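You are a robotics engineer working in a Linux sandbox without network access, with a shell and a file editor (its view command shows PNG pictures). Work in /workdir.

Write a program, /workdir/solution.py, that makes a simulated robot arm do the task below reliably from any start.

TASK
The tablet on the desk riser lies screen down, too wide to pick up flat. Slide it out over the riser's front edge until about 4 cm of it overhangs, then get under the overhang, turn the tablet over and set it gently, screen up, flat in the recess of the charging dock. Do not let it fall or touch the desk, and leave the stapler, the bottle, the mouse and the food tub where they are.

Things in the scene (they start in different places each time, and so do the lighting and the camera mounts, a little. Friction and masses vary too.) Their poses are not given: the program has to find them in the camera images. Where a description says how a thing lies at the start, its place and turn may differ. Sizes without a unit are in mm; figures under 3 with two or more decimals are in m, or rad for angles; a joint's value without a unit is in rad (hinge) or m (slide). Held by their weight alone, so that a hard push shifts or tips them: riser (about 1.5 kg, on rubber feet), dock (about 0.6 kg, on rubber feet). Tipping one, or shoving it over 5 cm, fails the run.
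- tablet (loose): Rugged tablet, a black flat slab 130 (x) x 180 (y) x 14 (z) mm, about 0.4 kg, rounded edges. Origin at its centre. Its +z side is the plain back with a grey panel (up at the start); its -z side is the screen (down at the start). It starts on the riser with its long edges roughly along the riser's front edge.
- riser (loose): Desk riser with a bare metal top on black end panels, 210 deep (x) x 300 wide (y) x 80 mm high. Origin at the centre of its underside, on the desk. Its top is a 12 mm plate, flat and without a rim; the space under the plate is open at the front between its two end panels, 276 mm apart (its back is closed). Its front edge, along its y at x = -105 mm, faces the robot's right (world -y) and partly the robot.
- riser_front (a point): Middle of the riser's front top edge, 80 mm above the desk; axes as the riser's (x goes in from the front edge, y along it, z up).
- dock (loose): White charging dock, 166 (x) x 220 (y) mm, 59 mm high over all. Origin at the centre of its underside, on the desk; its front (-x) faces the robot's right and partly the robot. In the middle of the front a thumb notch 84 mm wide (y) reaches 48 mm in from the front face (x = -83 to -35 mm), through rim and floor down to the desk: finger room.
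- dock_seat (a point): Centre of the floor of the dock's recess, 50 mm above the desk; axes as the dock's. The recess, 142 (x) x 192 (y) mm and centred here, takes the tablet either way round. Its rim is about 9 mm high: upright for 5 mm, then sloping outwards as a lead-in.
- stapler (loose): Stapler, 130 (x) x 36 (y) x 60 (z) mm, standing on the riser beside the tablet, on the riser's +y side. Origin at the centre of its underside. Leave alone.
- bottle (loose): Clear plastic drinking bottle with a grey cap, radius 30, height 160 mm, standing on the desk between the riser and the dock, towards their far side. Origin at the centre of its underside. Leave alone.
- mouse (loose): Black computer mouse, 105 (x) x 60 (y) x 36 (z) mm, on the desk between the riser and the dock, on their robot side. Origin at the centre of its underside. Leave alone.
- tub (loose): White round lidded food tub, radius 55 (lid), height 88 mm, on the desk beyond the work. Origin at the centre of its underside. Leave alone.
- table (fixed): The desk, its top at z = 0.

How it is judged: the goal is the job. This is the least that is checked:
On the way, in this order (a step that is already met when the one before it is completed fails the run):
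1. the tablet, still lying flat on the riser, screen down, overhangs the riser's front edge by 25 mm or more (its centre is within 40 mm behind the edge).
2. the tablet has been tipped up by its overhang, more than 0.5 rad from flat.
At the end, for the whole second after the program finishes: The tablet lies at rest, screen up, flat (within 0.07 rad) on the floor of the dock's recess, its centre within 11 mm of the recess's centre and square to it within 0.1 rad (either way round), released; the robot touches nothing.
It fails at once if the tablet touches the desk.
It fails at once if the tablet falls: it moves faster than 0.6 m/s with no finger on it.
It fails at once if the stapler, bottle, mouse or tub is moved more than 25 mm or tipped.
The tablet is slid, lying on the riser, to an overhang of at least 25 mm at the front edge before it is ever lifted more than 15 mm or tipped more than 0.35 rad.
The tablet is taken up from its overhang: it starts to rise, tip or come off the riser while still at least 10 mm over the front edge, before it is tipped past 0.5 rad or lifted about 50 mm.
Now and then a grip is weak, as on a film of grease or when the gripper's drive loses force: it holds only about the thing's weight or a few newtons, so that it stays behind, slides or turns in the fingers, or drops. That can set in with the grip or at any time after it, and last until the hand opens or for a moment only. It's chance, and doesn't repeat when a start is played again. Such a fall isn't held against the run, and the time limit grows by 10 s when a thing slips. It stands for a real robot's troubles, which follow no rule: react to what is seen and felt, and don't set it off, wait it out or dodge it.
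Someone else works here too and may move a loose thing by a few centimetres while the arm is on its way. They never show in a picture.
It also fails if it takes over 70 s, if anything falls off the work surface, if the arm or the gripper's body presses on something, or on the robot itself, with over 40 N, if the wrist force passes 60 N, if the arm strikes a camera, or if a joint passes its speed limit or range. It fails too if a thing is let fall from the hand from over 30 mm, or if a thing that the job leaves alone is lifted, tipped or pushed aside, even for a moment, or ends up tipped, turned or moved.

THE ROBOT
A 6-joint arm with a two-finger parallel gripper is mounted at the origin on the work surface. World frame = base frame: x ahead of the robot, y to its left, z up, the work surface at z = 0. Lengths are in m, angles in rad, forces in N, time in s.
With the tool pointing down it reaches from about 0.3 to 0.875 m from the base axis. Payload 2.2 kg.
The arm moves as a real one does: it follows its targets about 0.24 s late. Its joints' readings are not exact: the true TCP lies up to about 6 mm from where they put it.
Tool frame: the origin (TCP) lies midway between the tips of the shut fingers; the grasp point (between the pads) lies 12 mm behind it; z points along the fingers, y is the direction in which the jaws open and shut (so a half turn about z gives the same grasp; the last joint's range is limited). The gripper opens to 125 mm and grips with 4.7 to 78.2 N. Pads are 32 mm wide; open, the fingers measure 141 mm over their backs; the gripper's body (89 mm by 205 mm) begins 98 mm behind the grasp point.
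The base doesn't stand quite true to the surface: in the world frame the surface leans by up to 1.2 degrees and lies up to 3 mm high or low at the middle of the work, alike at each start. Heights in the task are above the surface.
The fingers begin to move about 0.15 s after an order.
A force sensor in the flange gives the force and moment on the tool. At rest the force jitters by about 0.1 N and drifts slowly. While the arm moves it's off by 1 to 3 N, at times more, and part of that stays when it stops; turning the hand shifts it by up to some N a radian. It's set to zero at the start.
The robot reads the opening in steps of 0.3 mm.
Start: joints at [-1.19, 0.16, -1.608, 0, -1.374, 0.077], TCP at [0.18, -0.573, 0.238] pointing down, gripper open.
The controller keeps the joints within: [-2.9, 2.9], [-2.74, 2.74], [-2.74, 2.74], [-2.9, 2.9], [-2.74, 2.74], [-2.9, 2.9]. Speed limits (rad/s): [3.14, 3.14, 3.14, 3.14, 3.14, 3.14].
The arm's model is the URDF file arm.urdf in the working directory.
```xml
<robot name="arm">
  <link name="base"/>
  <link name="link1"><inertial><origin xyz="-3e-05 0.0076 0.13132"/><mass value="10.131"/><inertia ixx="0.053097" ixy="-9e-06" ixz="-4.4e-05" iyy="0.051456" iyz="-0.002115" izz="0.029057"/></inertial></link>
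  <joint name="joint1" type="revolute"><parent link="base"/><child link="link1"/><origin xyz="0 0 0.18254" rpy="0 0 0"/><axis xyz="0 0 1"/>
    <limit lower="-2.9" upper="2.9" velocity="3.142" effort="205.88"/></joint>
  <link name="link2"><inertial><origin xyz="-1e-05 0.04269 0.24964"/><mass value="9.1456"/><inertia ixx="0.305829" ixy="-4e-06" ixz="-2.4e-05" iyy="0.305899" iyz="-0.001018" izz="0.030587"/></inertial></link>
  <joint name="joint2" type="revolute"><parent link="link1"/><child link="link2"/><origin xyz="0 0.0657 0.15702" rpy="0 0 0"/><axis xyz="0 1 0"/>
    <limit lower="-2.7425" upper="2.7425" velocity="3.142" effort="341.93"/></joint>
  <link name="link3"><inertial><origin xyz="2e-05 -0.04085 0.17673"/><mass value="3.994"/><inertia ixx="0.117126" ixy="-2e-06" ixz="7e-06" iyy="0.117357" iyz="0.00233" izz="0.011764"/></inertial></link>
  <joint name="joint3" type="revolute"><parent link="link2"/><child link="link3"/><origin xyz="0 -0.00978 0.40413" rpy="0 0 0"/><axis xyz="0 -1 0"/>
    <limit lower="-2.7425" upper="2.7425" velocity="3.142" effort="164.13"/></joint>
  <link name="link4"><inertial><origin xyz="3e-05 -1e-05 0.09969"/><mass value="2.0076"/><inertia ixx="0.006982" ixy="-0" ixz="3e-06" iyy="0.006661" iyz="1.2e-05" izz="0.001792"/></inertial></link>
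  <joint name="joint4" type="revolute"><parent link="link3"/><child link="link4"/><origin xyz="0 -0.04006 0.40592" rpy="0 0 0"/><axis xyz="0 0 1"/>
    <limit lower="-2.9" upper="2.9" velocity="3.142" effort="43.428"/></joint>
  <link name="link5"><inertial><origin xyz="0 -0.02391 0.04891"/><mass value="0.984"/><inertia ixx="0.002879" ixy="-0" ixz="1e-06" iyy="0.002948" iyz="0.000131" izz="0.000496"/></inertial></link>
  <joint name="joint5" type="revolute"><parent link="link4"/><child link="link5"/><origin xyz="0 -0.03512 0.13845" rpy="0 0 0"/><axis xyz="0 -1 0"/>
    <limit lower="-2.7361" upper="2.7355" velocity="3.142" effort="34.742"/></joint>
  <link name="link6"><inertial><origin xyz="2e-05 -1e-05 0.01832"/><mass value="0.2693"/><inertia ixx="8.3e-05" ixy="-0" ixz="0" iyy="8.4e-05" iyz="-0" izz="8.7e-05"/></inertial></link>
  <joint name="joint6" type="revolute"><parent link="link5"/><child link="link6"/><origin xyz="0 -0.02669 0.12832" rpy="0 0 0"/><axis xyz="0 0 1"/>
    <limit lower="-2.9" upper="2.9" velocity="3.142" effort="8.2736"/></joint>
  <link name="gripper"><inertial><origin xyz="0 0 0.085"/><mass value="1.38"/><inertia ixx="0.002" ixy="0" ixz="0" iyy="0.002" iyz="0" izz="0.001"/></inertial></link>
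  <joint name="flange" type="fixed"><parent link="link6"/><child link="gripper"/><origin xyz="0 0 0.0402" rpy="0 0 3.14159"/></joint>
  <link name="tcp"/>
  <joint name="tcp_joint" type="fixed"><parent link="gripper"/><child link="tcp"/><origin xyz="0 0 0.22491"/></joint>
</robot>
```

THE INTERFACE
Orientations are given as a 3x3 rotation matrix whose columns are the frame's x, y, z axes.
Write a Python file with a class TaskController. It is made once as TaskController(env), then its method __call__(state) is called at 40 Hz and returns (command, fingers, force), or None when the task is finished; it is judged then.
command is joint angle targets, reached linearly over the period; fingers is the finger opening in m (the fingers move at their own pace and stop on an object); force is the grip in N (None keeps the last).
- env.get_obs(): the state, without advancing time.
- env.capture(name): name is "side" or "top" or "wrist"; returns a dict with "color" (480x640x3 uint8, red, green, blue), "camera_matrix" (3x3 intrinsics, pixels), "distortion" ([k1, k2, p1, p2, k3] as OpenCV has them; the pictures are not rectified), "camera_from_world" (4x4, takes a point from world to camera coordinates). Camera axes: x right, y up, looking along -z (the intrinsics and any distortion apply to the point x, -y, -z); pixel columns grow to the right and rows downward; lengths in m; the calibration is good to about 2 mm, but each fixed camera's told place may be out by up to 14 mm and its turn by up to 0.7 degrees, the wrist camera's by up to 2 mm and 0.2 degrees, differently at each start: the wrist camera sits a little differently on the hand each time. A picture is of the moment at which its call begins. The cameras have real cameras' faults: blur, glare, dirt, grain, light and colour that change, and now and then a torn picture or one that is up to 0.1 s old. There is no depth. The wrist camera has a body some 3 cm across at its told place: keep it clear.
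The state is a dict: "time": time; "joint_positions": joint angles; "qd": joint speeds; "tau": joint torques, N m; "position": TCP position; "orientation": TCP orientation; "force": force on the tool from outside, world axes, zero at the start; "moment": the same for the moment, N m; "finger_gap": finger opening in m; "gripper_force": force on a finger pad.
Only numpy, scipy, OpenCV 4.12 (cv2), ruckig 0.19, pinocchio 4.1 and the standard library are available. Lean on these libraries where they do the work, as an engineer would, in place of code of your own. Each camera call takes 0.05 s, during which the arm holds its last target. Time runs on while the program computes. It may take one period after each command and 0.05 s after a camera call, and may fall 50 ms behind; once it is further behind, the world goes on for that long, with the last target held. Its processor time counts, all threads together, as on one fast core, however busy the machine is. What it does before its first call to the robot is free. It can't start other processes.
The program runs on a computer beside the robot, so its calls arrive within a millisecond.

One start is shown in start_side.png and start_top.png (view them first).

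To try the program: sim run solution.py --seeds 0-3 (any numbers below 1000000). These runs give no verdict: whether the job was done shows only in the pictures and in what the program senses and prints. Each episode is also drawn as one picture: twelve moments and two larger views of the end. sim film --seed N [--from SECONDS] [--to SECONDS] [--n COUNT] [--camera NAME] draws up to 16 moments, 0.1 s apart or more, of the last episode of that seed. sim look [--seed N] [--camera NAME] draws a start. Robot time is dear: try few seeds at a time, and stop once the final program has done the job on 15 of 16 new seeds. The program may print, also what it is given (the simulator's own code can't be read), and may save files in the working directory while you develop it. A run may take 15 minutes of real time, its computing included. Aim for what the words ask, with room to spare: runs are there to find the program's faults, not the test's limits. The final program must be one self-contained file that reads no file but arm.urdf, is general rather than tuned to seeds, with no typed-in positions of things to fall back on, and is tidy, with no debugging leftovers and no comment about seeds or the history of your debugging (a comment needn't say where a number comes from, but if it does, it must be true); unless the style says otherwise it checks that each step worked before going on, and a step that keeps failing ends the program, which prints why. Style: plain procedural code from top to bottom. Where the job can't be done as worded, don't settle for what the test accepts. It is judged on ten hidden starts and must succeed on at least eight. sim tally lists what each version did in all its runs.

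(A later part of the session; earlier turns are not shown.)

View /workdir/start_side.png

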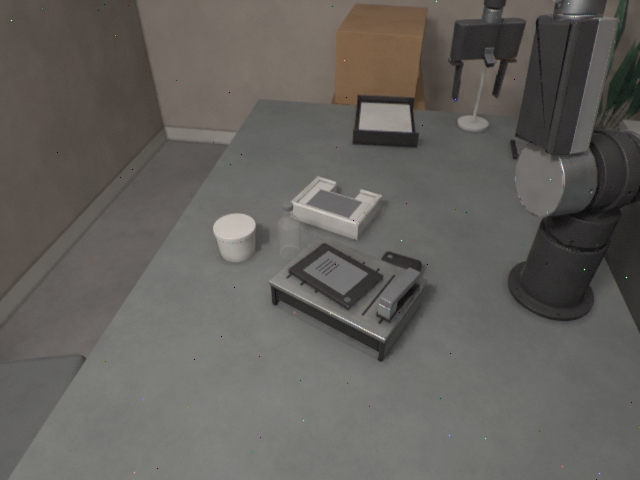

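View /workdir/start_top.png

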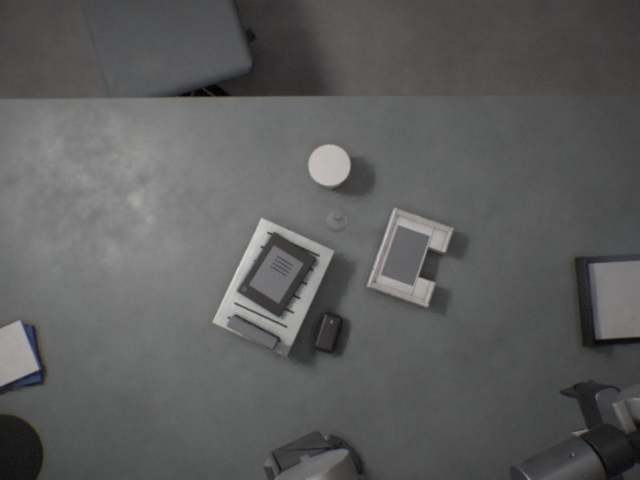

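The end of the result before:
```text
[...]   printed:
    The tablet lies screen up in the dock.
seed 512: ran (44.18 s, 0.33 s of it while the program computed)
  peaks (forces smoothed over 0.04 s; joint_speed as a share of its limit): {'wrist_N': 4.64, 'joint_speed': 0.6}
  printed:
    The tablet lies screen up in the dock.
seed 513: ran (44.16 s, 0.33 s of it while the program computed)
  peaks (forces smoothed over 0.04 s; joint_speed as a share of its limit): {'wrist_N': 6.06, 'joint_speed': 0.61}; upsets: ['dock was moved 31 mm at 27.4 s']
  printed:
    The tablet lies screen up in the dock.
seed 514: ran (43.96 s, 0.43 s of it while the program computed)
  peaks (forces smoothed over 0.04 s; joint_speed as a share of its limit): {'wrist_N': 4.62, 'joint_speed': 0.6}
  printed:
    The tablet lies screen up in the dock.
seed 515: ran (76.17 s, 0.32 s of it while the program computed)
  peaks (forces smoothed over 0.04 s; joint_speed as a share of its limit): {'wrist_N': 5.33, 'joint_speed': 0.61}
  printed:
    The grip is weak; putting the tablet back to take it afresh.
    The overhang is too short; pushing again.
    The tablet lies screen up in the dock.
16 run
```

```bash
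cd /workdir; cp pics/$(ls -t pics | grep _515 | head -1) /tmp/515.png; sim run dev/rec.py --seeds 515 | tee /tmp/o.txt; k=$(grep -oP 'log \K\d+' /tmp/o.txt|head -1); awk '$1<42' dev/data/r$k.txt; python3 dev/show.py $k 10 36
```

View /tmp/m.png

View /tmp/f.png

```text
seed 515: ran (44.78 s, 0.53 s of it while the program computed)
  peaks (forces smoothed over 0.04 s; joint_speed as a share of its limit): {'wrist_N': 5.11, 'joint_speed': 0.61}
  printed:
       pitches [45. 45.] 0.0
       overhang 0.0413
       raw [ 0.0246 -0.0002 -0.0009]   hold [ 0.0246 -0.0002 -0.0009] 43.5 47.2
       raw [ 0.0206 -0.0016 -0.0009]   hold [ 0.0206  0.0004 -0.0009] 35.0 34.2
       pitches [45. 45.] 3.141592653589793
       raw [ 0.0204 -0.0017 -0.0031]   hold [ 0.0204  0.0003 -0.0031] 33.3 35.2
       landed [-0.0001 -0.0011  0.0035] 5.281256838208948
       final [-0.001   0.0026  0.057 ] -0.005
    The tablet lies screen up in the dock.
    log 18769
seed 515 drawn, picture: /workdir/pics/film_80_515.png
1 run
0.0 top BACK_UP [ 518.4 -306.1   87. ] [   0.   -0. 1085.] 0.77
0.0 top BACK_UP [ 518.4 -306.1   87. ] [   0.   -0. 1086.] 0.74
0.0 top RISER [ 479.7 -306.7    0. ] [   0.   -0. 1228.] 0.80
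0.0 top RISER [ 479.7 -306.7    0. ] [   0.   -0. 1228.] 0.79
0.0 top DOCK [638.   94.3   0. ] [  0.  -0. 973.] 0.76
0.0 top DOCK [638.   94.3   0. ] [  0.  -0. 973.] 0.76
2.6 wrist BACK_UP [ 499.4 -286.1   86.2] [  -1.    3. 1087.] 0.70
2.6 wrist BACK_UP [ 499.4 -286.1   86. ] [  -3.    4. 1085.] 0.71
2.6 wrist RISER [ 460.7 -290.    -1. ] [ -12.   -8. 1225.] 0.58
2.6 wrist RISER [ 462.4 -286.1   -0.6] [ -16.   -8. 1226.] 0.74
2.6 wrist RISER [ 459.5 -293.    -1. ] [ -11.  -10. 1225.] 0.58
4.2 wrist BACK_UP [ 498.4 -286.7   86.4] [  -2.    6. 1085.] 0.77
4.2 wrist BACK_UP [ 498.4 -286.7   86.6] [  -0.    8. 1085.] 0.78
15.7 wrist BACK_UP [ 471.2 -380.9   87.7] [ -13.   -5. 1225.] 0.61
15.7 wrist BACK_UP [ 471.4 -380.7   87.6] [ -12.   -4. 1227.] 0.62
15.7 top BACK_UP [ 494.6 -398.6   87.9] [ -13.   -5. 1231.] 0.87
15.7 top BACK_UP [ 494.6 -398.6   87.9] [ -13.   -5. 1230.] 0.89
15.7 side BACK_UP [ 458.6 -369.6   87.4] [ -13.   -5. 1230.] 0.90
15.7 side BACK_UP [ 458.6 -369.5   87.4] [ -13.   -5. 1231.] 0.90
15.7 top RISER [ 457.8 -288.7   -1.1] [ -11.   -9. 1226.] 0.83
15.7 top RISER [ 457.8 -288.7   -1.1] [ -11.   -9. 1226.] 0.83
23.6 top+side BACK_UP [ 478.4 -358.4  149.7] [ -17.  781. 1215.] 0.82
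23.6 top+side BACK_UP [ 478.3 -358.5  149.9] [ -17.  781. 1215.] 0.83
28.6 wrist DOCK [614.2 112.   -5.5] [ -1.  -2. 968.] 0.87
28.6 wrist DOCK [614.3 112.1  -5.7] [ -2.  -3. 968.] 0.85
28.6 top DOCK [619.2 112.3  -5.6] [ -2.  -2. 968.] 0.92
28.6 top DOCK [619.3 112.2  -5.6] [ -2.  -2. 968.] 0.93
28.6 side DOCK [620.4 101.1  -5.6] [ -2.  -2. 957.] 0.87
28.6 side DOCK [620.4 101.1  -5.6] [ -2.  -2. 957.] 0.87
28.6 top+side SCREEN_UP [648.7 112.6 190.5] [ -1. 785. 973.] 0.59
28.6 top+side SCREEN_UP [649.8 113.2 189.5] [ -1. 785. 973.] 0.51
30.7 wrist+top+side DOCK [614.4 111.9  -5.6] [ -2.  -2. 961.] 0.68
30.7 wrist+top+side DOCK [614.3 112.   -5.6] [ -2.  -2. 960.] 0.66
30.7 top+side SCREEN_UP [625.3 130.5 118.7] [ -2. 783. 968.] 0.67
30.7 top+side SCREEN_UP [625.2 130.6 118.6] [  1. 783. 971.] 0.67
```

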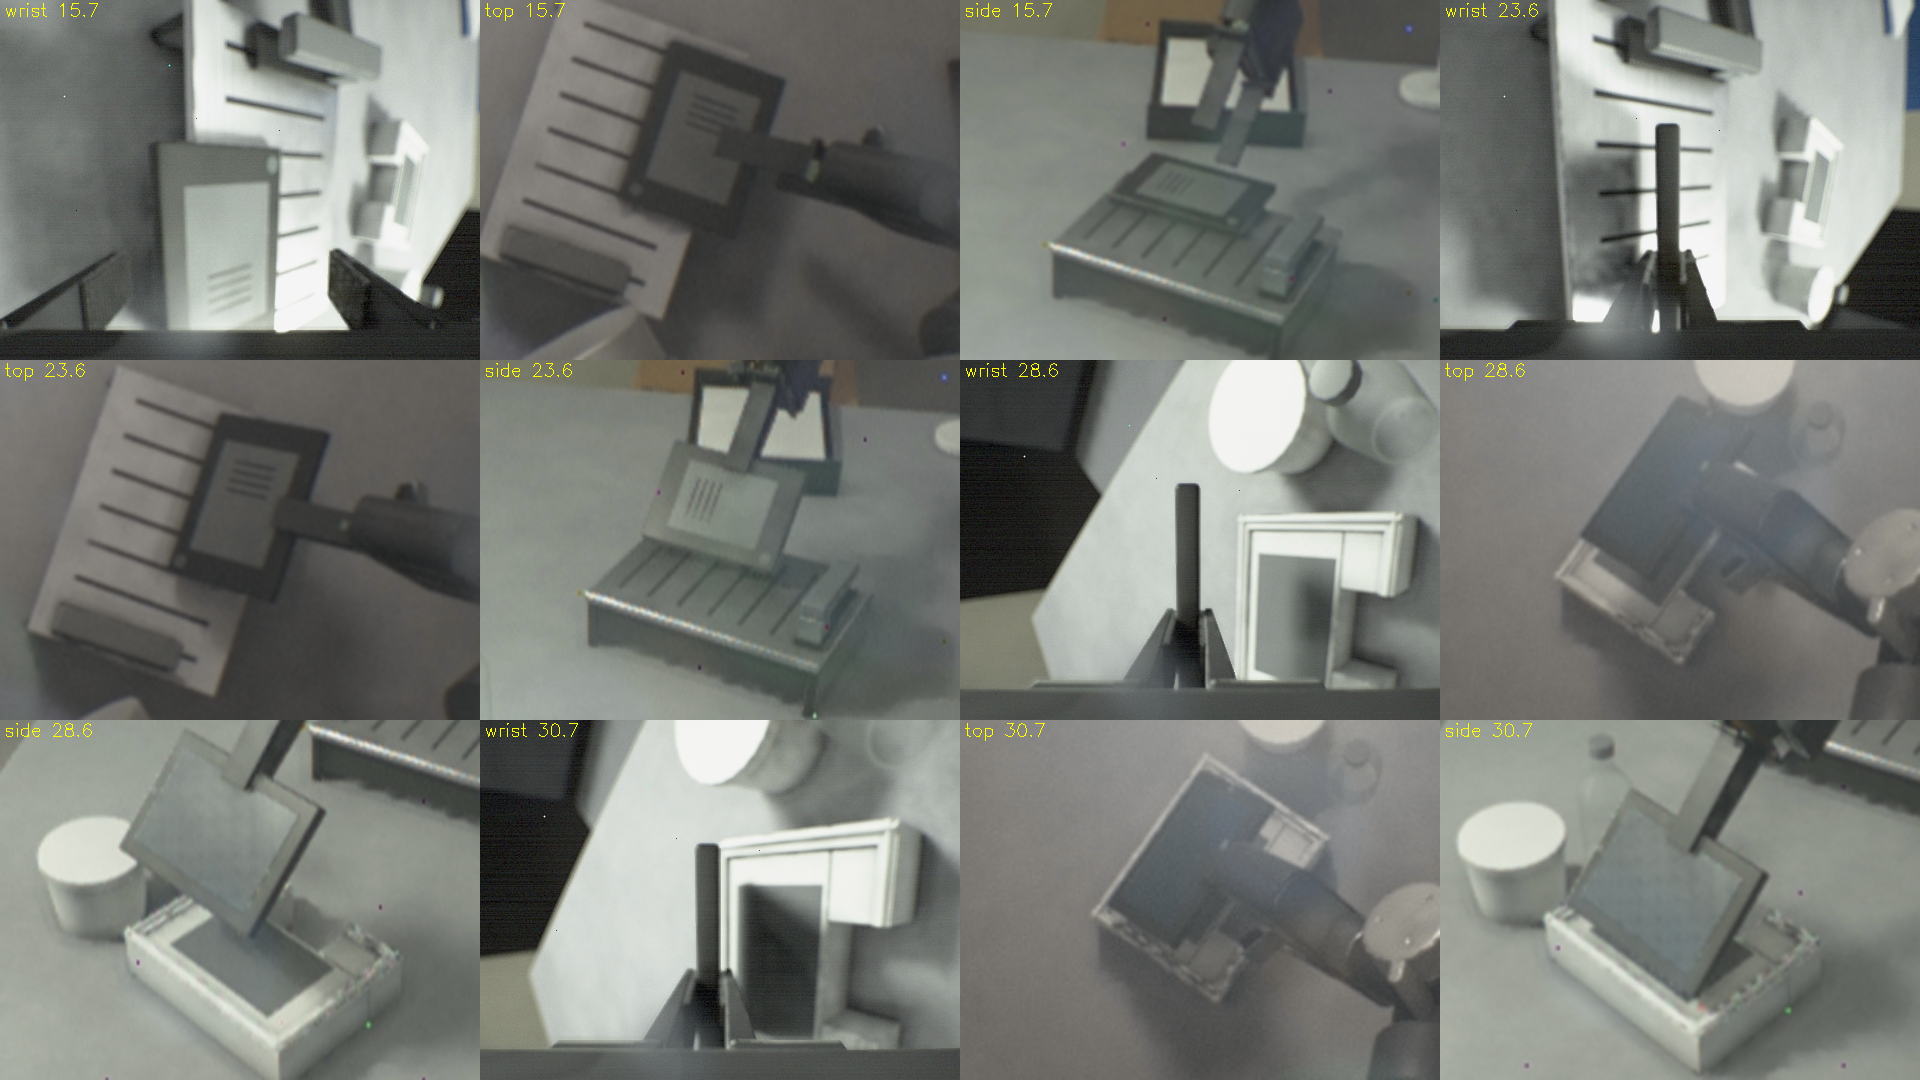

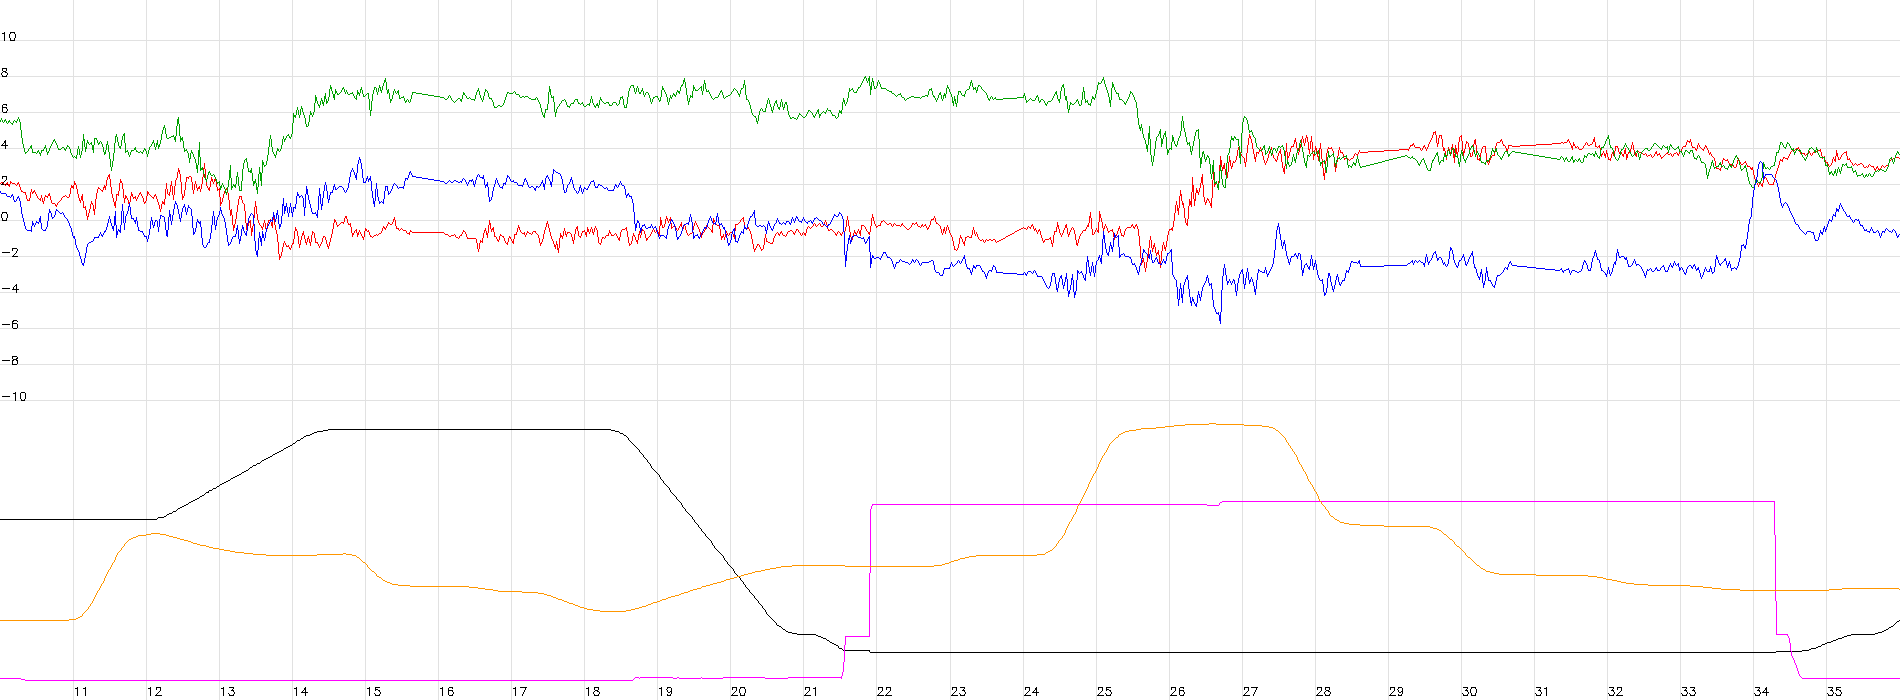

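```bash
cd /workdir && md5sum solution.py && sim tally | tail -40; ls pics | tail -40; cat dev/ends.py
```

View /tmp/515.png

```text
34a8dbb5d41556ed220b9c599eaff621  solution.py
versions 1-10: 34 runs
version 11, dev/inj_E.py: 1 runs, on seeds 207; peak wrist force 9 N, highest fall 0 mm, largest shift of a thing to be left alone 0 mm
version 12, dev/inj_F.py: 2 runs, on seeds 1,200; peak wrist force 6 N, highest fall 32 mm, largest shift of a thing to be left alone 0 mm
version 13, solution.py: 8 runs, on seeds 300-307; peak wrist force 6 N, highest fall 0 mm, largest shift of a thing to be left alone 0 mm
version 14, dev/rec.py: 1 runs, on seeds 306; peak wrist force 6 N, highest fall 0 mm, largest shift of a thing to be left alone 0 mm
version 15, solution.py: 9 runs, on seeds 306,400-407; peak wrist force 6 N, highest fall 0 mm, largest shift of a thing to be left alone 0 mm
version 16, dev/rec.py: 1 runs, on seeds 404; peak wrist force 12 N, highest fall 0 mm, largest shift of a thing to be left alone 0 mm
version 17, dev/rec.py: 4 runs, on seeds 128,205,207,404; peak wrist force 6 N, highest fall 0 mm, largest shift of a thing to be left alone 0 mm
version 18, dev/inj_Y.py: 1 runs, on seeds 404; peak wrist force 6 N, highest fall 0 mm, largest shift of a thing to be left alone 0 mm
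version 19, dev/inj_X.py: 1 runs, on seeds 400; peak wrist force 6 N, highest fall 0 mm, largest shift of a thing to be left alone 0 mm
version 20, dev/inj_C.py: 1 runs, on seeds 205; peak wrist force 4 N, highest fall 0 mm, largest shift of a thing to be left alone 0 mm
version 21, solution.py as it stands: 16 runs, on seeds 500-515; peak wrist force 6 N, highest fall 0 mm, largest shift of a thing to be left alone 0 mm
version 22, dev/rec.py: 1 runs, on seeds 515; peak wrist force 5 N, highest fall 0 mm, largest shift of a thing to be left alone 0 mm
look_39.png
look_4.png
look_40.png
look_41.png
look_42.png
look_43.png
look_44.png
look_45.png
look_46.png
look_47.png
look_48.png
look_49.png
look_5.png
look_50.png
look_51.png
look_52.png
look_53.png
look_54.png
look_55.png
look_56.png
look_57.png
look_58.png
look_59.png
look_6.png
look_60.png
look_61.png
look_62.png
look_63.png
look_64.png
look_65.png
look_66.png
look_67.png
look_68.png
look_69.png
look_7.png
look_70.png
look_8.png
look_9.png
part_0_400.png
part_1_400.png
import sys,glob,cv2,numpy as np,os
ims=[]
for s in sys.argv[1:]:
    f=max(glob.glob(f'pics/film_*_{s}.png'),key=os.path.getmtime);im=cv2.imread(f)
    w=cv2.resize(im[715:925,170:430],None,fx=1.8,fy=1.8,interpolation=cv2.INTER_CUBIC)
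    t=cv2.resize(im[450:675,900:1200][40:200,40:260],(468,340),interpolation=cv2.INTER_CUBIC)
    im=np.vstack([w,t]);cv2.putText(im,s,(4,20),0,.7,(0,255,255),2);ims.append(im)
while len(ims)%4: ims.append(ims[0]*0)
cv2.imwrite('/tmp/e.png',np.vstack([np.hstack(ims[k:k+4]) for k in range(0,len(ims),4)]))
```

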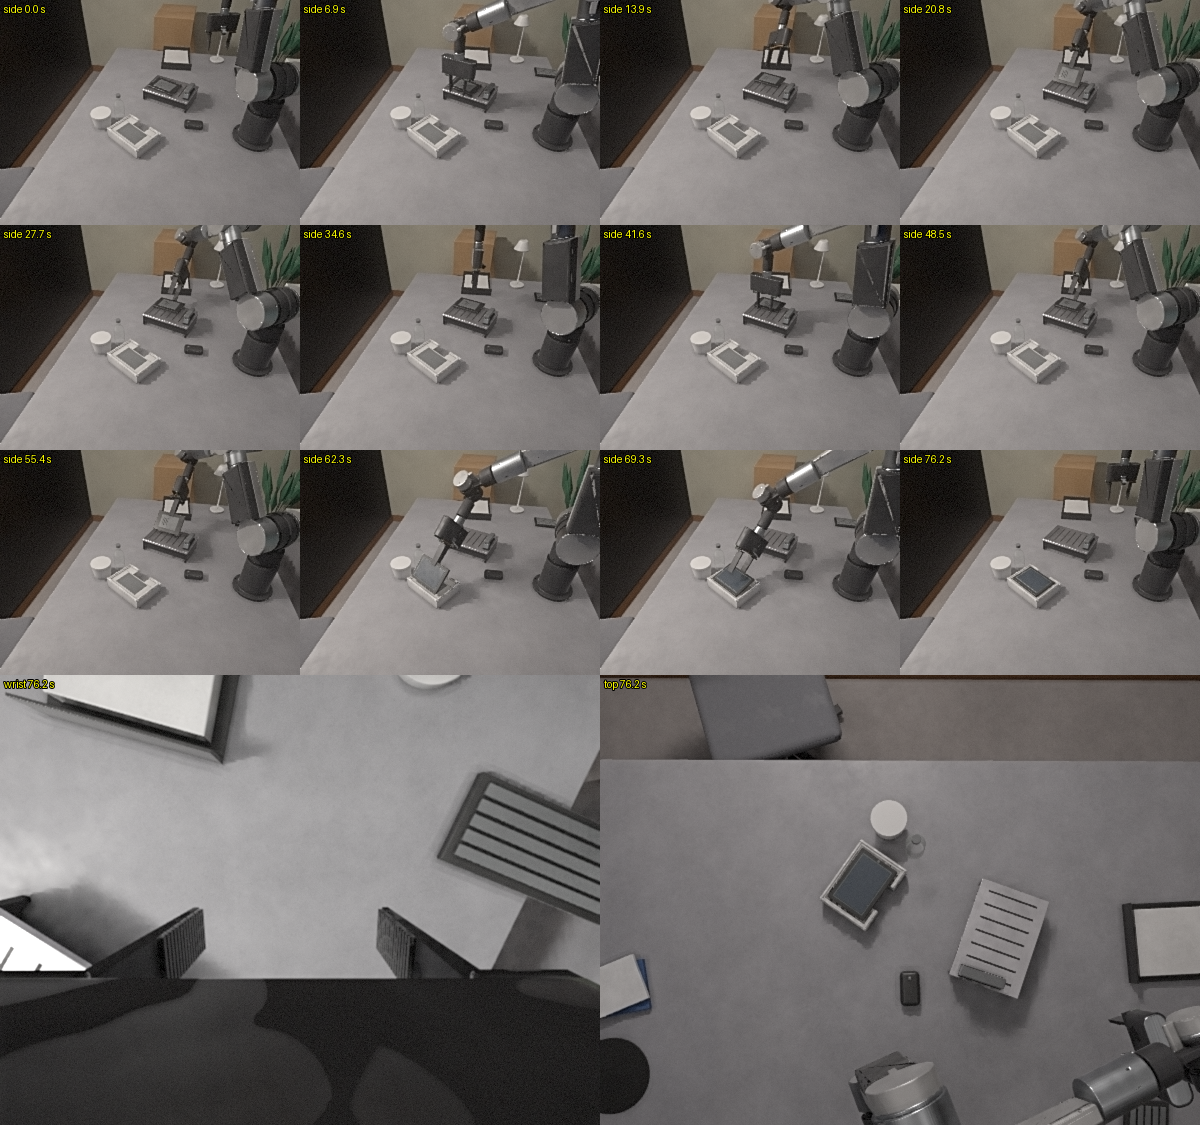

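```bash
cd /workdir && cat dev/part_job.py; cat > dev/ends2.py <<'E'
import sys,glob,cv2,numpy as np,os
ims=[]
for s in sys.argv[1:]:
    f=min(glob.glob(f'pics/film_*_{s}.png'),key=os.path.getmtime) if s!='515' else '/tmp/515.png'
    im=cv2.imread(f)
    t=cv2.resize(im[760:1030,760:1090],None,fx=1.45,fy=1.45,interpolation=cv2.INTER_CUBIC)
    cv2.putText(t,s,(4,20),0,.7,(0,255,255),2);ims.append(t)
cv2.imwrite('/tmp/e.png',np.vstack([np.hstack(ims[k:k+4]) for k in range(0,len(ims),4)]))
E
ls pics/film_*_50* pics/film_*_51*; python3 dev/ends2.py $(seq 500 515)
```

View /tmp/e.png

```text
# ---------------------------------------------------------------- looking at the scene

def tablet_look(scene):
    return SCREEN_UP if scene.screen_up else BACK_UP


def seat_of(dock):
    """Where the tablet's far edge is set down."""
    return dock * shift(FAR_EDGE_DOWN, 0, DOCK_FLOOR)


def survey(bot):
    """Search the desk from above; the fronts face the robot's right and partly the robot."""
    desk = shift(0.55) * turn("z", np.pi / 3)
    on_riser = shift(z=RISER_TOP + THICKNESS / 2)
    tablet = observe("tablet", bot, ["top"], BACK_UP, desk * on_riser, reach=0.5, swivel=0.68)
    riser = observe("riser", bot, ["top"], RISER, tablet * on_riser.inverse(), reach=0.1,
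                    swivel=0.32, hidden_by=[(tablet, TABLET_CORNERS)])
    dock = observe("dock", bot, ["top"], DOCK, desk, reach=0.5, swivel=0.56,
                   hidden_by=[(riser, box_corners(*RISER_BOX))])
    return SimpleNamespace(tablet=tablet, riser=riser, dock=dock, screen_up=False)


def look_at_tablet(bot, scene):
    """Place the tablet with the wrist camera; returns how far it is from where it was thought to be."""
    yield from settle(bot)
    before = scene.tablet
    scene.tablet = observe("tablet", bot, ["wrist"], tablet_look(scene), before, FREE, swivel=0.32)
    return mismatch(scene.tablet, before)


def confirm_holding(bot):
    if bot.state["finger_gap"] < 0.7 * THICKNESS:
        raise Slipped("the hand is empty")


def check_hold(bot, scene, roll, hold):
    """See how the tablet sits in the hand. The fixed cameras measure it, and the wrist camera has
    the last word on its sideways place. A change within their error is ignored."""
    confirm_holding(bot)
    hand = hand_pose(bot)
    expected = held_tablet(hand, roll, hold)
    error = HOLD_ERROR if bot.aligned else 3 * HOLD_ERROR
    wrist = take_view(bot, "wrist")
    expected_contrast, _ = find_end(wrist, expected)
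    for reach, swivel in ((0.06, 0.8), (0.012, 0.08)):
        seen = spot(bot, bot.aligned or FIXED_CAMERAS, tablet_look(scene), expected,
                    reach=reach, swivel=swivel)
        if seen is None:
            continue
        print("   raw", np.round(hold_of(hand, roll, seen), 4), end="")  # DEV
        contrast, matched = find_end(wrist, seen)
        now = hold_of(hand, roll, matched if contrast > 4.0 else seen)
        print("   hold", np.round(now, 4), round(contrast, 1), round(expected_contrast, 1))  # DEV
        if 0.0 < now[0] < 0.05 and contrast > 0.5 * expected_contrast:
            return np.where(np.abs(now - hold) > error, now, hold)
    print("The cameras do not show the hold; going by the finger gap.")
    return hold


def stand_back(bot):
    """Take the arm out of the top camera's view of the work."""
    yield from rise(bot, 0.25)
    yield from swing(bot, bot.home, OPEN)
    yield from settle(bot)


def find_tablet_again(bot, scene):
    """Search the riser and the dock for the tablet. True if it is at the dock."""
    yield from stand_back(bot)
    views = [take_view(bot, "top")]
    finds = []
    for at_dock, base, height in ((False, scene.riser, RISER_TOP), (True, scene.dock, DOCK_FLOOR)):
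        for look in (BACK_UP, SCREEN_UP):
            start = search(views, look, base * shift(z=height + THICKNESS / 2), 0.13, 0.6)
            pose, agreement = refine(views, look, start, IN_PLANE)
            _, face_agreement = refine(views, look[len(OUTLINE):], pose, IN_PLANE)
            finds.append((min(agreement, face_agreement), at_dock, look is SCREEN_UP, pose))
    print("   finds", [f[:3] for f in finds])  # DEV
    agreement, at_dock, scene.screen_up, scene.tablet = max(finds, key=lambda find: find[0])
    if agreement < 0.55:
        raise Failed("the tablet is not lying flat on the riser or the dock, where it could be taken")
    if at_dock and not scene.screen_up:
        raise Failed("the tablet fell on the dock screen down")
    return at_dock


# ---------------------------------------------------------------- handling the tablet

def behind_tablet(frame, tablet):
    """The place in `frame` from which the fingertips start a push in its -x direction."""
    place = frame.actInv(tablet)
    corners = carry_points(place, TABLET_CORNERS)
    return corners[:, 0].max() + PAD_WIDTH / 2 + 0.006, place.translation[1]


def push(bot, start, end):
    """Lower the fingertips to `start`, push along to `end` and come up. False if it met a knock."""
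    clear = yield from glide(bot, start, 0.04, stop=bump(bot, 8))
    if clear:
        yield from wait(0.2)
        clear = yield from glide(bot, end, 0.06, stop=bump(bot, 14))
        yield from wait(0.25)
        back = start.translation - end.translation
        yield from glide(bot, shift(*(0.008 * back / np.linalg.norm(back))) * forward(bot.q), 0.1)
    yield from rise(bot, 0.21)
    return clear


def slide_out(bot, scene):
    """Push the tablet square and over the riser's front edge."""
    for _ in range(4):
        _, lane = behind_tablet(scene.riser, scene.tablet)
        yield from swing(bot, scene.riser * shift(-0.10, lane, 0.22) * DOWN, OPEN)
        yield from look_at_tablet(bot, scene)
        scene.riser = observe("riser", bot, ["wrist"], RISER, scene.riser, FREE,
                              hidden_by=[(scene.tablet, TABLET_CORNERS)])
        behind, lane = behind_tablet(scene.riser, scene.tablet)
        end = RISER_FRONT - OVERHANG + WIDTH + PAD_WIDTH / 2
        if behind < end + 0.003:
            return
        track = scene.riser * shift(0, lane, RISER_TOP + 0.006)
        yield from glide(bot, track * shift(behind - 0.18, 0, 0.04) * DOWN, 0.25, PUSH_GAP)
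        if (yield from look_at_tablet(bot, scene)) > 0.008:
            print("The tablet has been moved; looking again.")
            yield from rise(bot, 0.2)
            continue
        yield from glide(bot, track * shift(behind, 0, 0.022) * DOWN, 0.25)
        yield from wait(0.3)
        if (yield from push(bot, track * shift(behind) * DOWN, track * shift(end) * DOWN)):
            scene.tablet = scene.riser * shift(end - PAD_WIDTH / 2, lane, RISER_TOP) * HINGE.inverse()
            return
        print("The fingers met something while pushing; looking again.")
    raise Failed("the tablet cannot be pushed to the riser's edge")


def choose_pitches(hinge, roll, hold, boxes):
    """The flattest pitches at which the arm reaches and the hand clears the boxes, or else the
    steepest at which it reaches."""
    fallback = PITCHES[-1]
    for lean, pitch in PITCHES:
        under = at_edge(hinge, BELOW, pitch, OPEN, roll, hold)
        poses = [under, under * shift(z=-BACK_OFF), gripping(hinge, lean, roll, hold)]
        if all(reachable(posture(pose), 0.1) for pose in poses):
            if all(clearance(pose, boxes) > 0.015 for pose in poses):
                return lean, pitch
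            fallback = lean, pitch
    return fallback


def pitches_at_riser(scene, roll):
    return choose_pitches(scene.tablet * HINGE, roll, SQUARE_HOLD, [(scene.dock, DOCK_BOX)])


def pitches_at_dock(scene, roll, hold):
    boxes = [(scene.riser, RISER_BOX), (scene.riser, STAPLER_SIDE_BOX)]
    return choose_pitches(seat_of(scene.dock), roll, hold, boxes)


def choose_roll(scene):
    """The way up for the hand at the riser that suits the last joint there and, turned over if
    need be, at the dock."""
    def cost(roll):
        dock_roll = roll if scene.screen_up else roll + np.pi
        ends = [(scene.tablet * HINGE, roll, pitches_at_riser(scene, roll)),
                (seat_of(scene.dock), dock_roll, pitches_at_dock(scene, dock_roll, SQUARE_HOLD))]
        twist = max(abs(posture(gripping(hinge, lean, way))[5]) for hinge, way, (lean, _) in ends)
        return twist + 3 * sum(pitch for _, _, (_, pitch) in ends)

    return min((0.0, np.pi), key=cost)


def face_overhang(bot, scene, roll):
    """Bring the open hand in front of the overhang and look. Returns the pitches to use."""
    lean, pitch = pitches_at_riser(scene, roll)
    print("   pitches", np.degrees([lean, pitch]), roll)  # DEV
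    for attempt in range(3):
        ready = at_edge(scene.tablet * HINGE, BELOW, pitch, OPEN, roll) * shift(z=-BACK_OFF)
        if attempt == 0:
            yield from swing(bot, raised(ready, ready.translation[2] + 0.05), OPEN)
        yield from glide(bot, ready, 0.15)
        if (yield from look_at_tablet(bot, scene)) < 0.015:
            break
    align_cameras(bot, tablet_look(scene), scene.tablet)
    if "top" in bot.aligned:
        riser = spot(bot, ["top"], RISER, scene.riser, swivel=0.12,
                     hidden_by=[(scene.tablet, TABLET_CORNERS)])
        scene.riser = scene.riser if riser is None else riser
    return lean, pitch


def tilt_tablet(bot, hinges, tilts, pitches, gaps, roll, hold, seconds):
    """Swing the tablet about its far edge on the lower finger. The lists hold (from, to)."""
    shares = np.linspace(0, 1, 15)
    tilts, pitches, gaps = (np.interp(shares, (0, 1), ends) for ends in (tilts, pitches, gaps))
    poses = [at_edge(blend(*hinges, share), tilt, pitch, gap, roll, hold)
             for share, tilt, pitch, gap in zip(shares, tilts, pitches, gaps)]
    return (yield from trace(bot, poses, gaps, seconds, bump(bot, 18)))


def touch_down(bot, hinge, lean, roll, hold):
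    """Advance the held tablet in its own plane until its far edge lands at about `hinge`, and
    return where it did. Errors in the grip's depth and in the wrist camera's range lie along
    this way, so the touch takes them out."""
    def with_edge_at(height):
        return gripping(hinge * shift(-height / np.tan(lean), 0, height), lean, roll, hold)

    yield from glide(bot, with_edge_at(0.011), 0.03, stop=bump(bot, 8))
    yield from wait(0.2)
    hanging = felt(bot, 6)[2]
    for _ in range(3):
        missed = yield from glide(bot, with_edge_at(-0.011), 0.013,
                                  stop=lambda: felt(bot, 2)[2] > hanging + 3.0)
        yield from wait(0.3)
        if missed or felt(bot, 4)[2] > hanging + 1.8:
            break
    print("   landed", np.round(hand_pose(bot).translation - with_edge_at(0).translation, 4), felt(bot, 4)[2] - hanging)  # DEV
    return shift(*(hand_pose(bot).translation - with_edge_at(0).translation)) * hinge


def lay_down(bot, hinge, slide, lean, pitch, roll, hold):
    """Loosen the grip on a tablet standing on `hinge`, lower it flat and draw the finger out.
    On the way down the far edge slides forward by `slide`."""
    hold = np.r_[np.clip(hold[0], 0.016, SQUARE_HOLD[0]), hold[1:]]
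    bot.gap, bot.grip = THICKNESS, LIGHT_FORCE
    yield from glide(bot, at_edge(hinge, lean, lean, LOOSE_GAP, roll, hold), 0.009, LOOSE_GAP)
    if not (yield from tilt_tablet(bot, (hinge, hinge * shift(slide)), (lean, BELOW), (lean, pitch),
                                   (LOOSE_GAP, OPEN), roll, hold, 3.0)):
        print("The hand met something while lowering the tablet.")
    yield from glide(bot, forward(bot.q) * shift(z=-BACK_OFF), 0.08)
    yield from rise(bot, 0.25)


def pick_up(bot, scene, roll, lean, pitch):
    """Tip the tablet up by its overhang, grip it and lift it a little. Returns the hold, or None
    if it did not work and the tablet is back on the riser."""
    hinge = scene.tablet * HINGE
    under = at_edge(hinge, BELOW, pitch, OPEN, roll)
    yield from glide(bot, under * shift(z=-0.04), 0.1)
    if not (yield from glide(bot, under, 0.06, stop=bump(bot, 8))):
        print("The finger did not get under the overhang.")
        yield from glide(bot, under * shift(z=-BACK_OFF), 0.1)
        yield from rise(bot, 0.2)
        return None
    if not (yield from tilt_tablet(bot, (hinge, hinge), (BELOW, lean), (pitch, lean),
                                   (OPEN, LOOSE_GAP), roll, SQUARE_HOLD, 2.2)):
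        raise Failed("the tablet is stuck and will not tip up")
    yield from glide(bot, shift(z=0.002) * gripping(hinge, lean, roll), 0.015, THICKNESS - 0.002)
    yield from wait(0.2)
    bot.gap, bot.grip = 0.0, GRIP_FORCE
    yield from wait(0.5)

    hold = SQUARE_HOLD
    if bot.state["gripper_force"] > GRIP_FORCE / 2:
        yield from glide(bot, shift(z=0.016) * forward(bot.q), 0.05)
        yield from settle(bot)
        hold = check_hold(bot, scene, roll, hold)
        steady = np.all(np.abs(hold - SQUARE_HOLD) < (0.007, 0.012, 0.08))
        if steady and bot.state["gripper_force"] > GRIP_FORCE / 2:
            return hold
        hinge = yield from touch_down(bot, hinge, lean, roll, hold)
    print("The grip is weak; putting the tablet back to take it afresh.")
    yield from lay_down(bot, hinge, 0.0, lean, pitch, roll, hold)
    return None


def take_from_riser(bot, scene):
    """Slide the tablet out and pick it up. Returns the hand's roll and the hold."""
    yield from slide_out(bot, scene)
    for _ in range(4):
        roll = choose_roll(scene)
        lean, pitch = yield from face_overhang(bot, scene, roll)
        print("   overhang", round(overhang(scene), 4))  # DEV
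        if overhang(scene) < 0.030:
            print("The overhang is too short; pushing again.")
            yield from rise(bot, 0.22)
            yield from slide_out(bot, scene)
            continue
        hold = yield from pick_up(bot, scene, roll, lean, pitch)
        if hold is not None:
            return roll, hold
    raise Failed("the tablet cannot be picked up")


def put_in_dock(bot, scene, roll, hold):
    """Turn the tablet screen up on the way to the dock and lay it in the recess."""
    yield from rise(bot, CARRY_HEIGHT)
    confirm_holding(bot)
    if not scene.screen_up:
        scene.screen_up, roll, hold = True, roll + np.pi, hold * (1, -1, -1)
    lean, pitch = pitches_at_dock(scene, roll, hold)
    above = gripping(seat_of(scene.dock), lean, roll, hold)
    yield from swing(bot, raised(above, CARRY_HEIGHT))
    confirm_holding(bot)
    yield from glide(bot, raised(above, above.translation[2] + 0.09), 0.2)

    landings = 0
    for look in range(8):
        yield from settle(bot)
        in_the_way = [(held_tablet(hand_pose(bot), roll, hold), TABLET_CORNERS)]
        if look == 0:
            scene.dock = observe("dock", bot, ["wrist"], DOCK, scene.dock, FREE, hidden_by=in_the_way)
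            align_cameras(bot, DOCK, scene.dock, in_the_way)
        else:
            # From low down the wrist camera sees too little of the dock to go by alone.
            scene.dock = observe("dock", bot, ["wrist"] + bot.aligned, DOCK, scene.dock,
                                 hidden_by=in_the_way)
        hold = check_hold(bot, scene, roll, hold)
        seat = seat_of(scene.dock)
        if look == 0 or mismatch(gripping(seat, lean, roll, hold), above) > 0.008:
            lean, pitch = pitches_at_dock(scene, roll, hold)
            print("   pitches", np.degrees([lean, pitch]), roll)  # DEV
            above = gripping(seat, lean, roll, hold)
            yield from glide(bot, shift(z=0.025) * above, 0.12)
            continue
        hinge = yield from touch_down(bot, seat, lean, roll, hold)
        confirm_holding(bot)
        landings += 1
        if -0.010 < seat.actInv(hinge).translation[2] < 0.0065 or landings == 2:
            slide = FAR_EDGE_HOME - FAR_EDGE_DOWN
            yield from lay_down(bot, hinge, slide, lean, pitch, roll, hold)
            return
        print("The tablet's edge missed the floor of the recess; looking again.")
        yield from glide(bot, shift(z=0.025) * above, 0.1)
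    raise Failed("the tablet cannot be lined up with the dock")


def worst_side(place):
    """For a tablet at `place` in the dock: how far beyond its seat it lies at the worst side, the
    seat's half size towards that side, and the turn from the dock's x axis to that side."""
    sides = []
    for quarter, half_size in enumerate((WIDTH / 2, LENGTH / 2) * 2):
        way = turn("z", quarter * np.pi / 2)
        furthest = carry_points(way.actInv(place), TABLET_CORNERS)[:, 0].max()
        sides.append((furthest - half_size, half_size, way))
    return max(sides, key=lambda side: side[0])


def push_into_recess(bot, scene, place):
    """Push in the side of the tablet that rides on the dock's rim."""
    yield from swing(bot, scene.dock * shift(-0.08, 0, 0.22) * DOWN, OPEN)
    scene.tablet = scene.dock * place
    yield from look_at_tablet(bot, scene)
    scene.dock = at_height(scene.tablet * place.inverse(), scene.dock.translation[2])
    _, half_size, way = worst_side(place)
    behind, lane = behind_tablet(way, place)
    track = scene.dock * way * shift(0, lane, DOCK_RIM + 0.004)
    hand = min((DOWN, turn("z", np.pi) * DOWN), key=lambda down: abs(posture(track * down)[5]))
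    yield from swing(bot, at_height(track * shift(behind) * hand, 0.2), PUSH_GAP)
    yield from glide(bot, track * shift(behind, 0, 0.028) * hand, 0.2)
    yield from push(bot, track * shift(behind) * hand,
                    track * shift(half_size + PAD_WIDTH / 2 + 0.001) * hand)


def see_it_seated(bot, scene):
    """Check from above that the tablet lies inside the rim, and put it right if it does not."""
    for pushes in range(3):
        yield from stand_back(bot)
        scene.dock = observe("dock", bot, ["top"], DOCK_OUTSIDE, scene.dock)
        if refine([take_view(bot, "top")], DOCK_PAD, scene.dock, IN_PLANE)[1] > 0.8:
            raise Failed("the dock is empty; the tablet has fallen beside it")
        seated = scene.dock * shift(z=DOCK_FLOOR + THICKNESS / 2)
        place = scene.dock.actInv(observe("tablet", bot, ["top"], SCREEN_UP, seated, swivel=0.4))
        print("   final", np.round(place.translation, 4), round(heading(place), 3))  # DEV
        if worst_side(place)[0] < 0.009:
            return
        if pushes == 2:
            raise Failed("the tablet will not settle in the recess")
        print("The tablet rides on the dock's rim; pushing it in.")
        yield from push_into_recess(bot, scene, place)


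# ---------------------------------------------------------------- the job

def job(bot):
    bot.home = hand_pose(bot)
    scene = survey(bot)
    for _ in range(3):
        try:
            roll, hold = yield from take_from_riser(bot, scene)
            yield from put_in_dock(bot, scene, roll, hold)
            break
        except Slipped as reason:
            print(f"The tablet slipped: {reason}.")
            if (yield from find_tablet_again(bot, scene)):
                break
    else:
        raise Failed("the tablet keeps slipping out of the hand")
    yield from see_it_seated(bot, scene)
    print("The tablet lies screen up in the dock.")


class TaskController:
    def __init__(self, env):
        self.bot = SimpleNamespace(
            env=env, state=None, q=None, home=None, gap=OPEN, grip=LIGHT_FORCE, forces=[], aligned=[],
            camera_fix={camera: shift() for camera in FIXED_CAMERAS + ["wrist"]})
        self.steps = job(self.bot)

    def __call__(self, state):
        bot = self.bot
        bot.state = state
        bot.forces.append(np.array(state["force"]))
        if bot.q is None:
            bot.q = np.array(state["joint_positions"])
        try:
            next(self.steps)
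        except StopIteration:
            return None
        except Failed as reason:
            print(f"Stopped: {reason}.")
            return None
        return bot.q, float(np.clip(bot.gap, 0.0, OPEN)), bot.grip
pics/film_79_500.png
pics/film_79_501.png
pics/film_79_502.png
pics/film_79_503.png
pics/film_79_504.png
pics/film_79_505.png
pics/film_79_506.png
pics/film_79_507.png
pics/film_79_508.png
pics/film_79_509.png
pics/film_79_510.png
pics/film_79_511.png
pics/film_79_512.png
pics/film_79_513.png
pics/film_79_514.png
pics/film_79_515.png
pics/film_80_515.png
```

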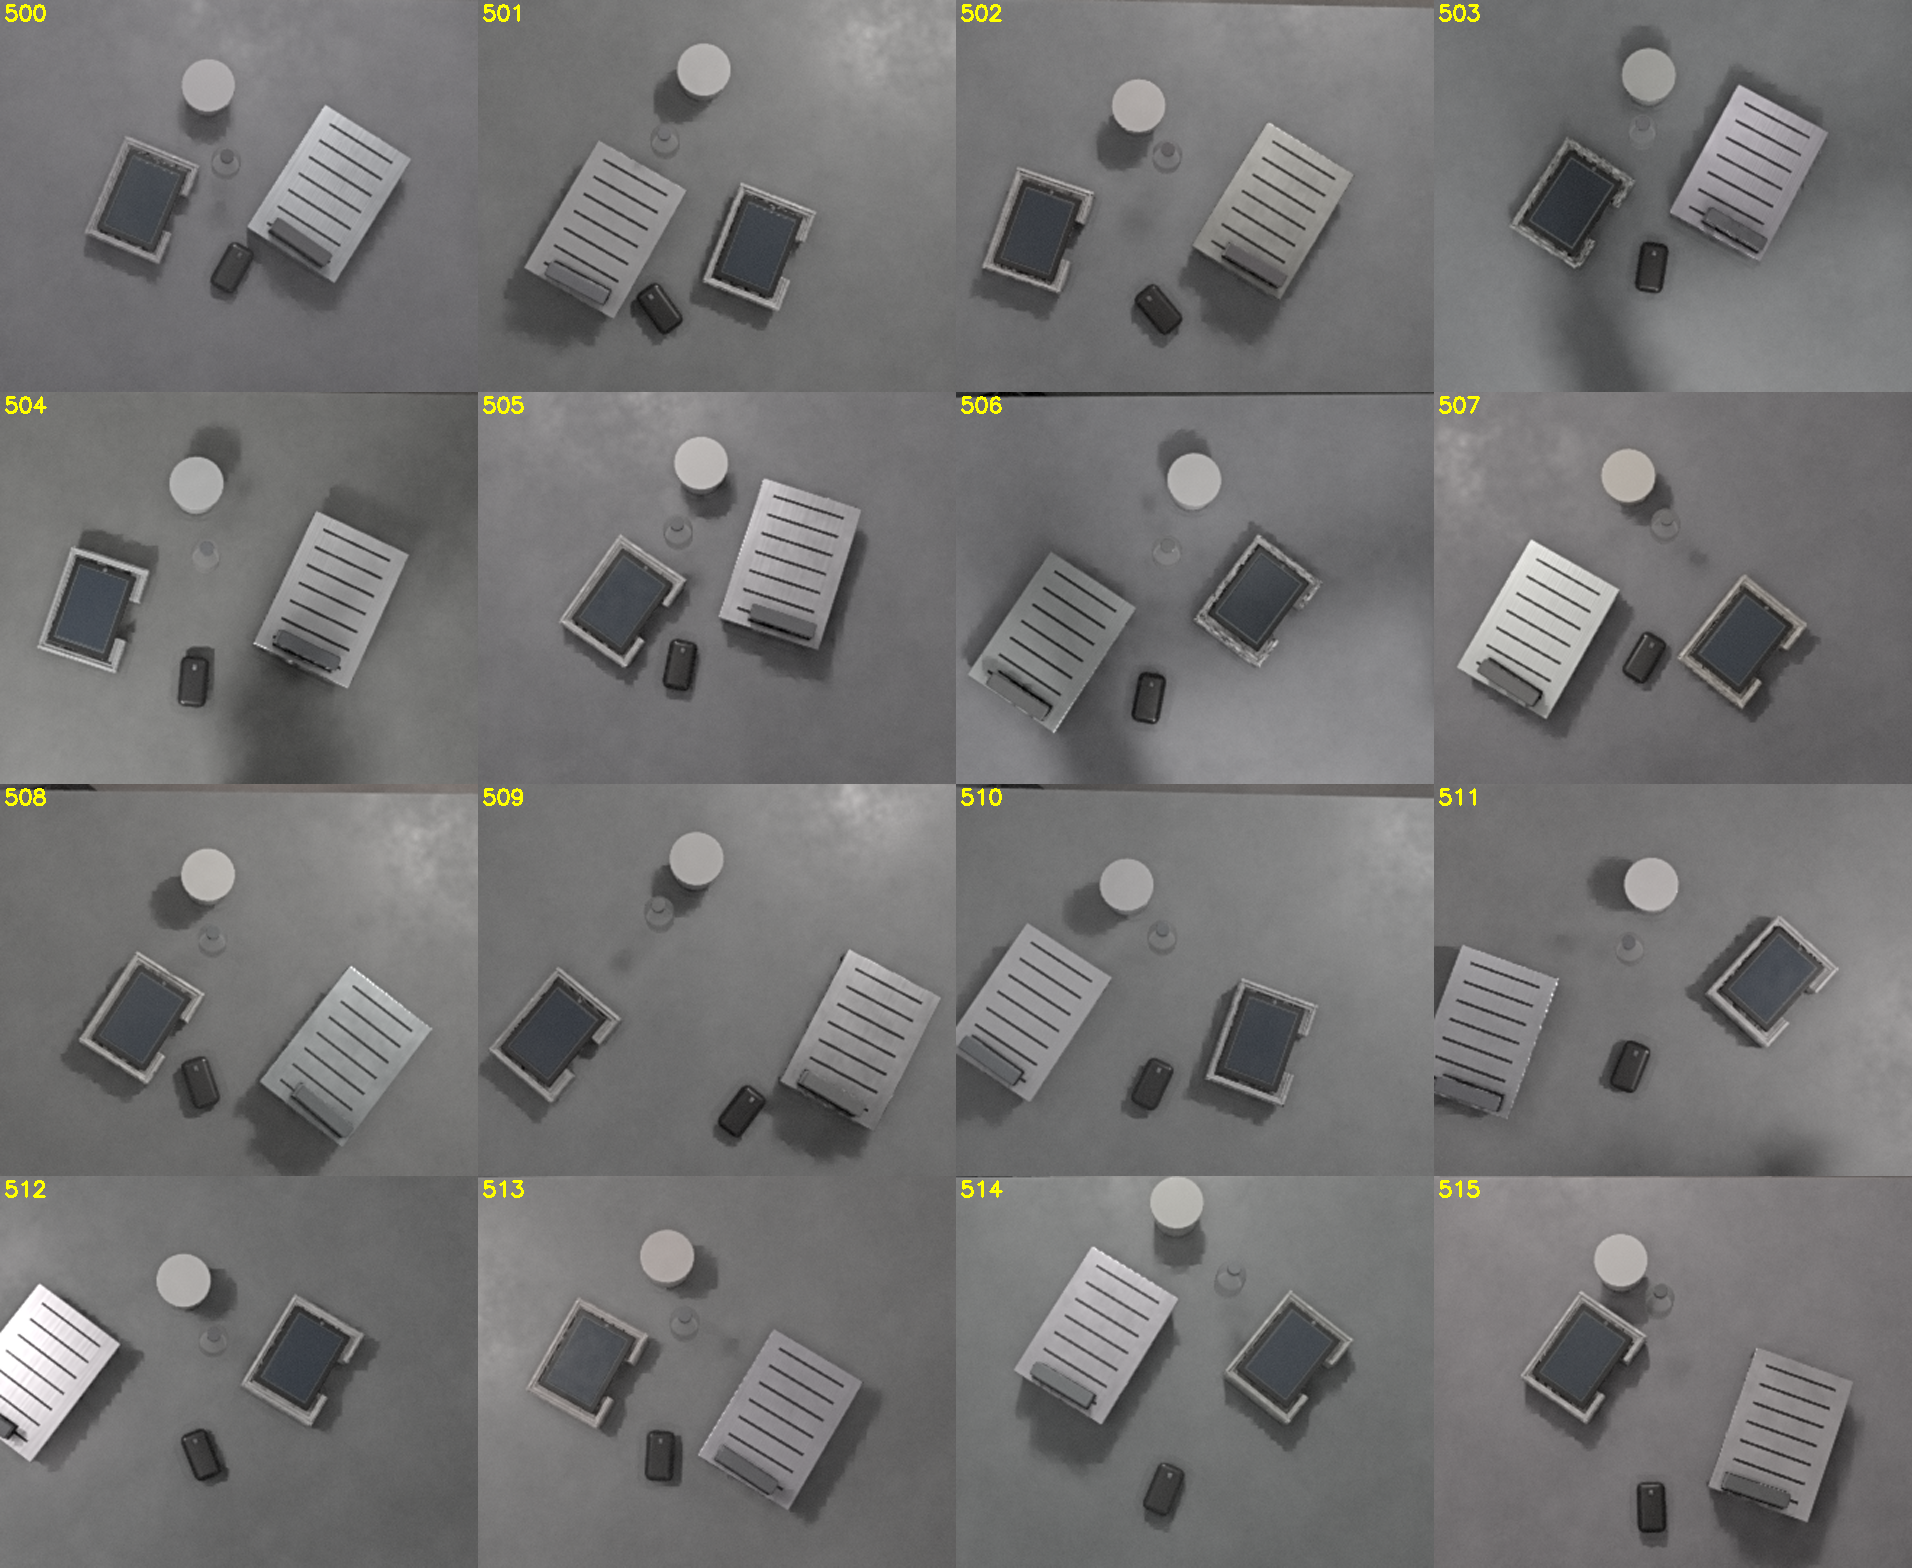

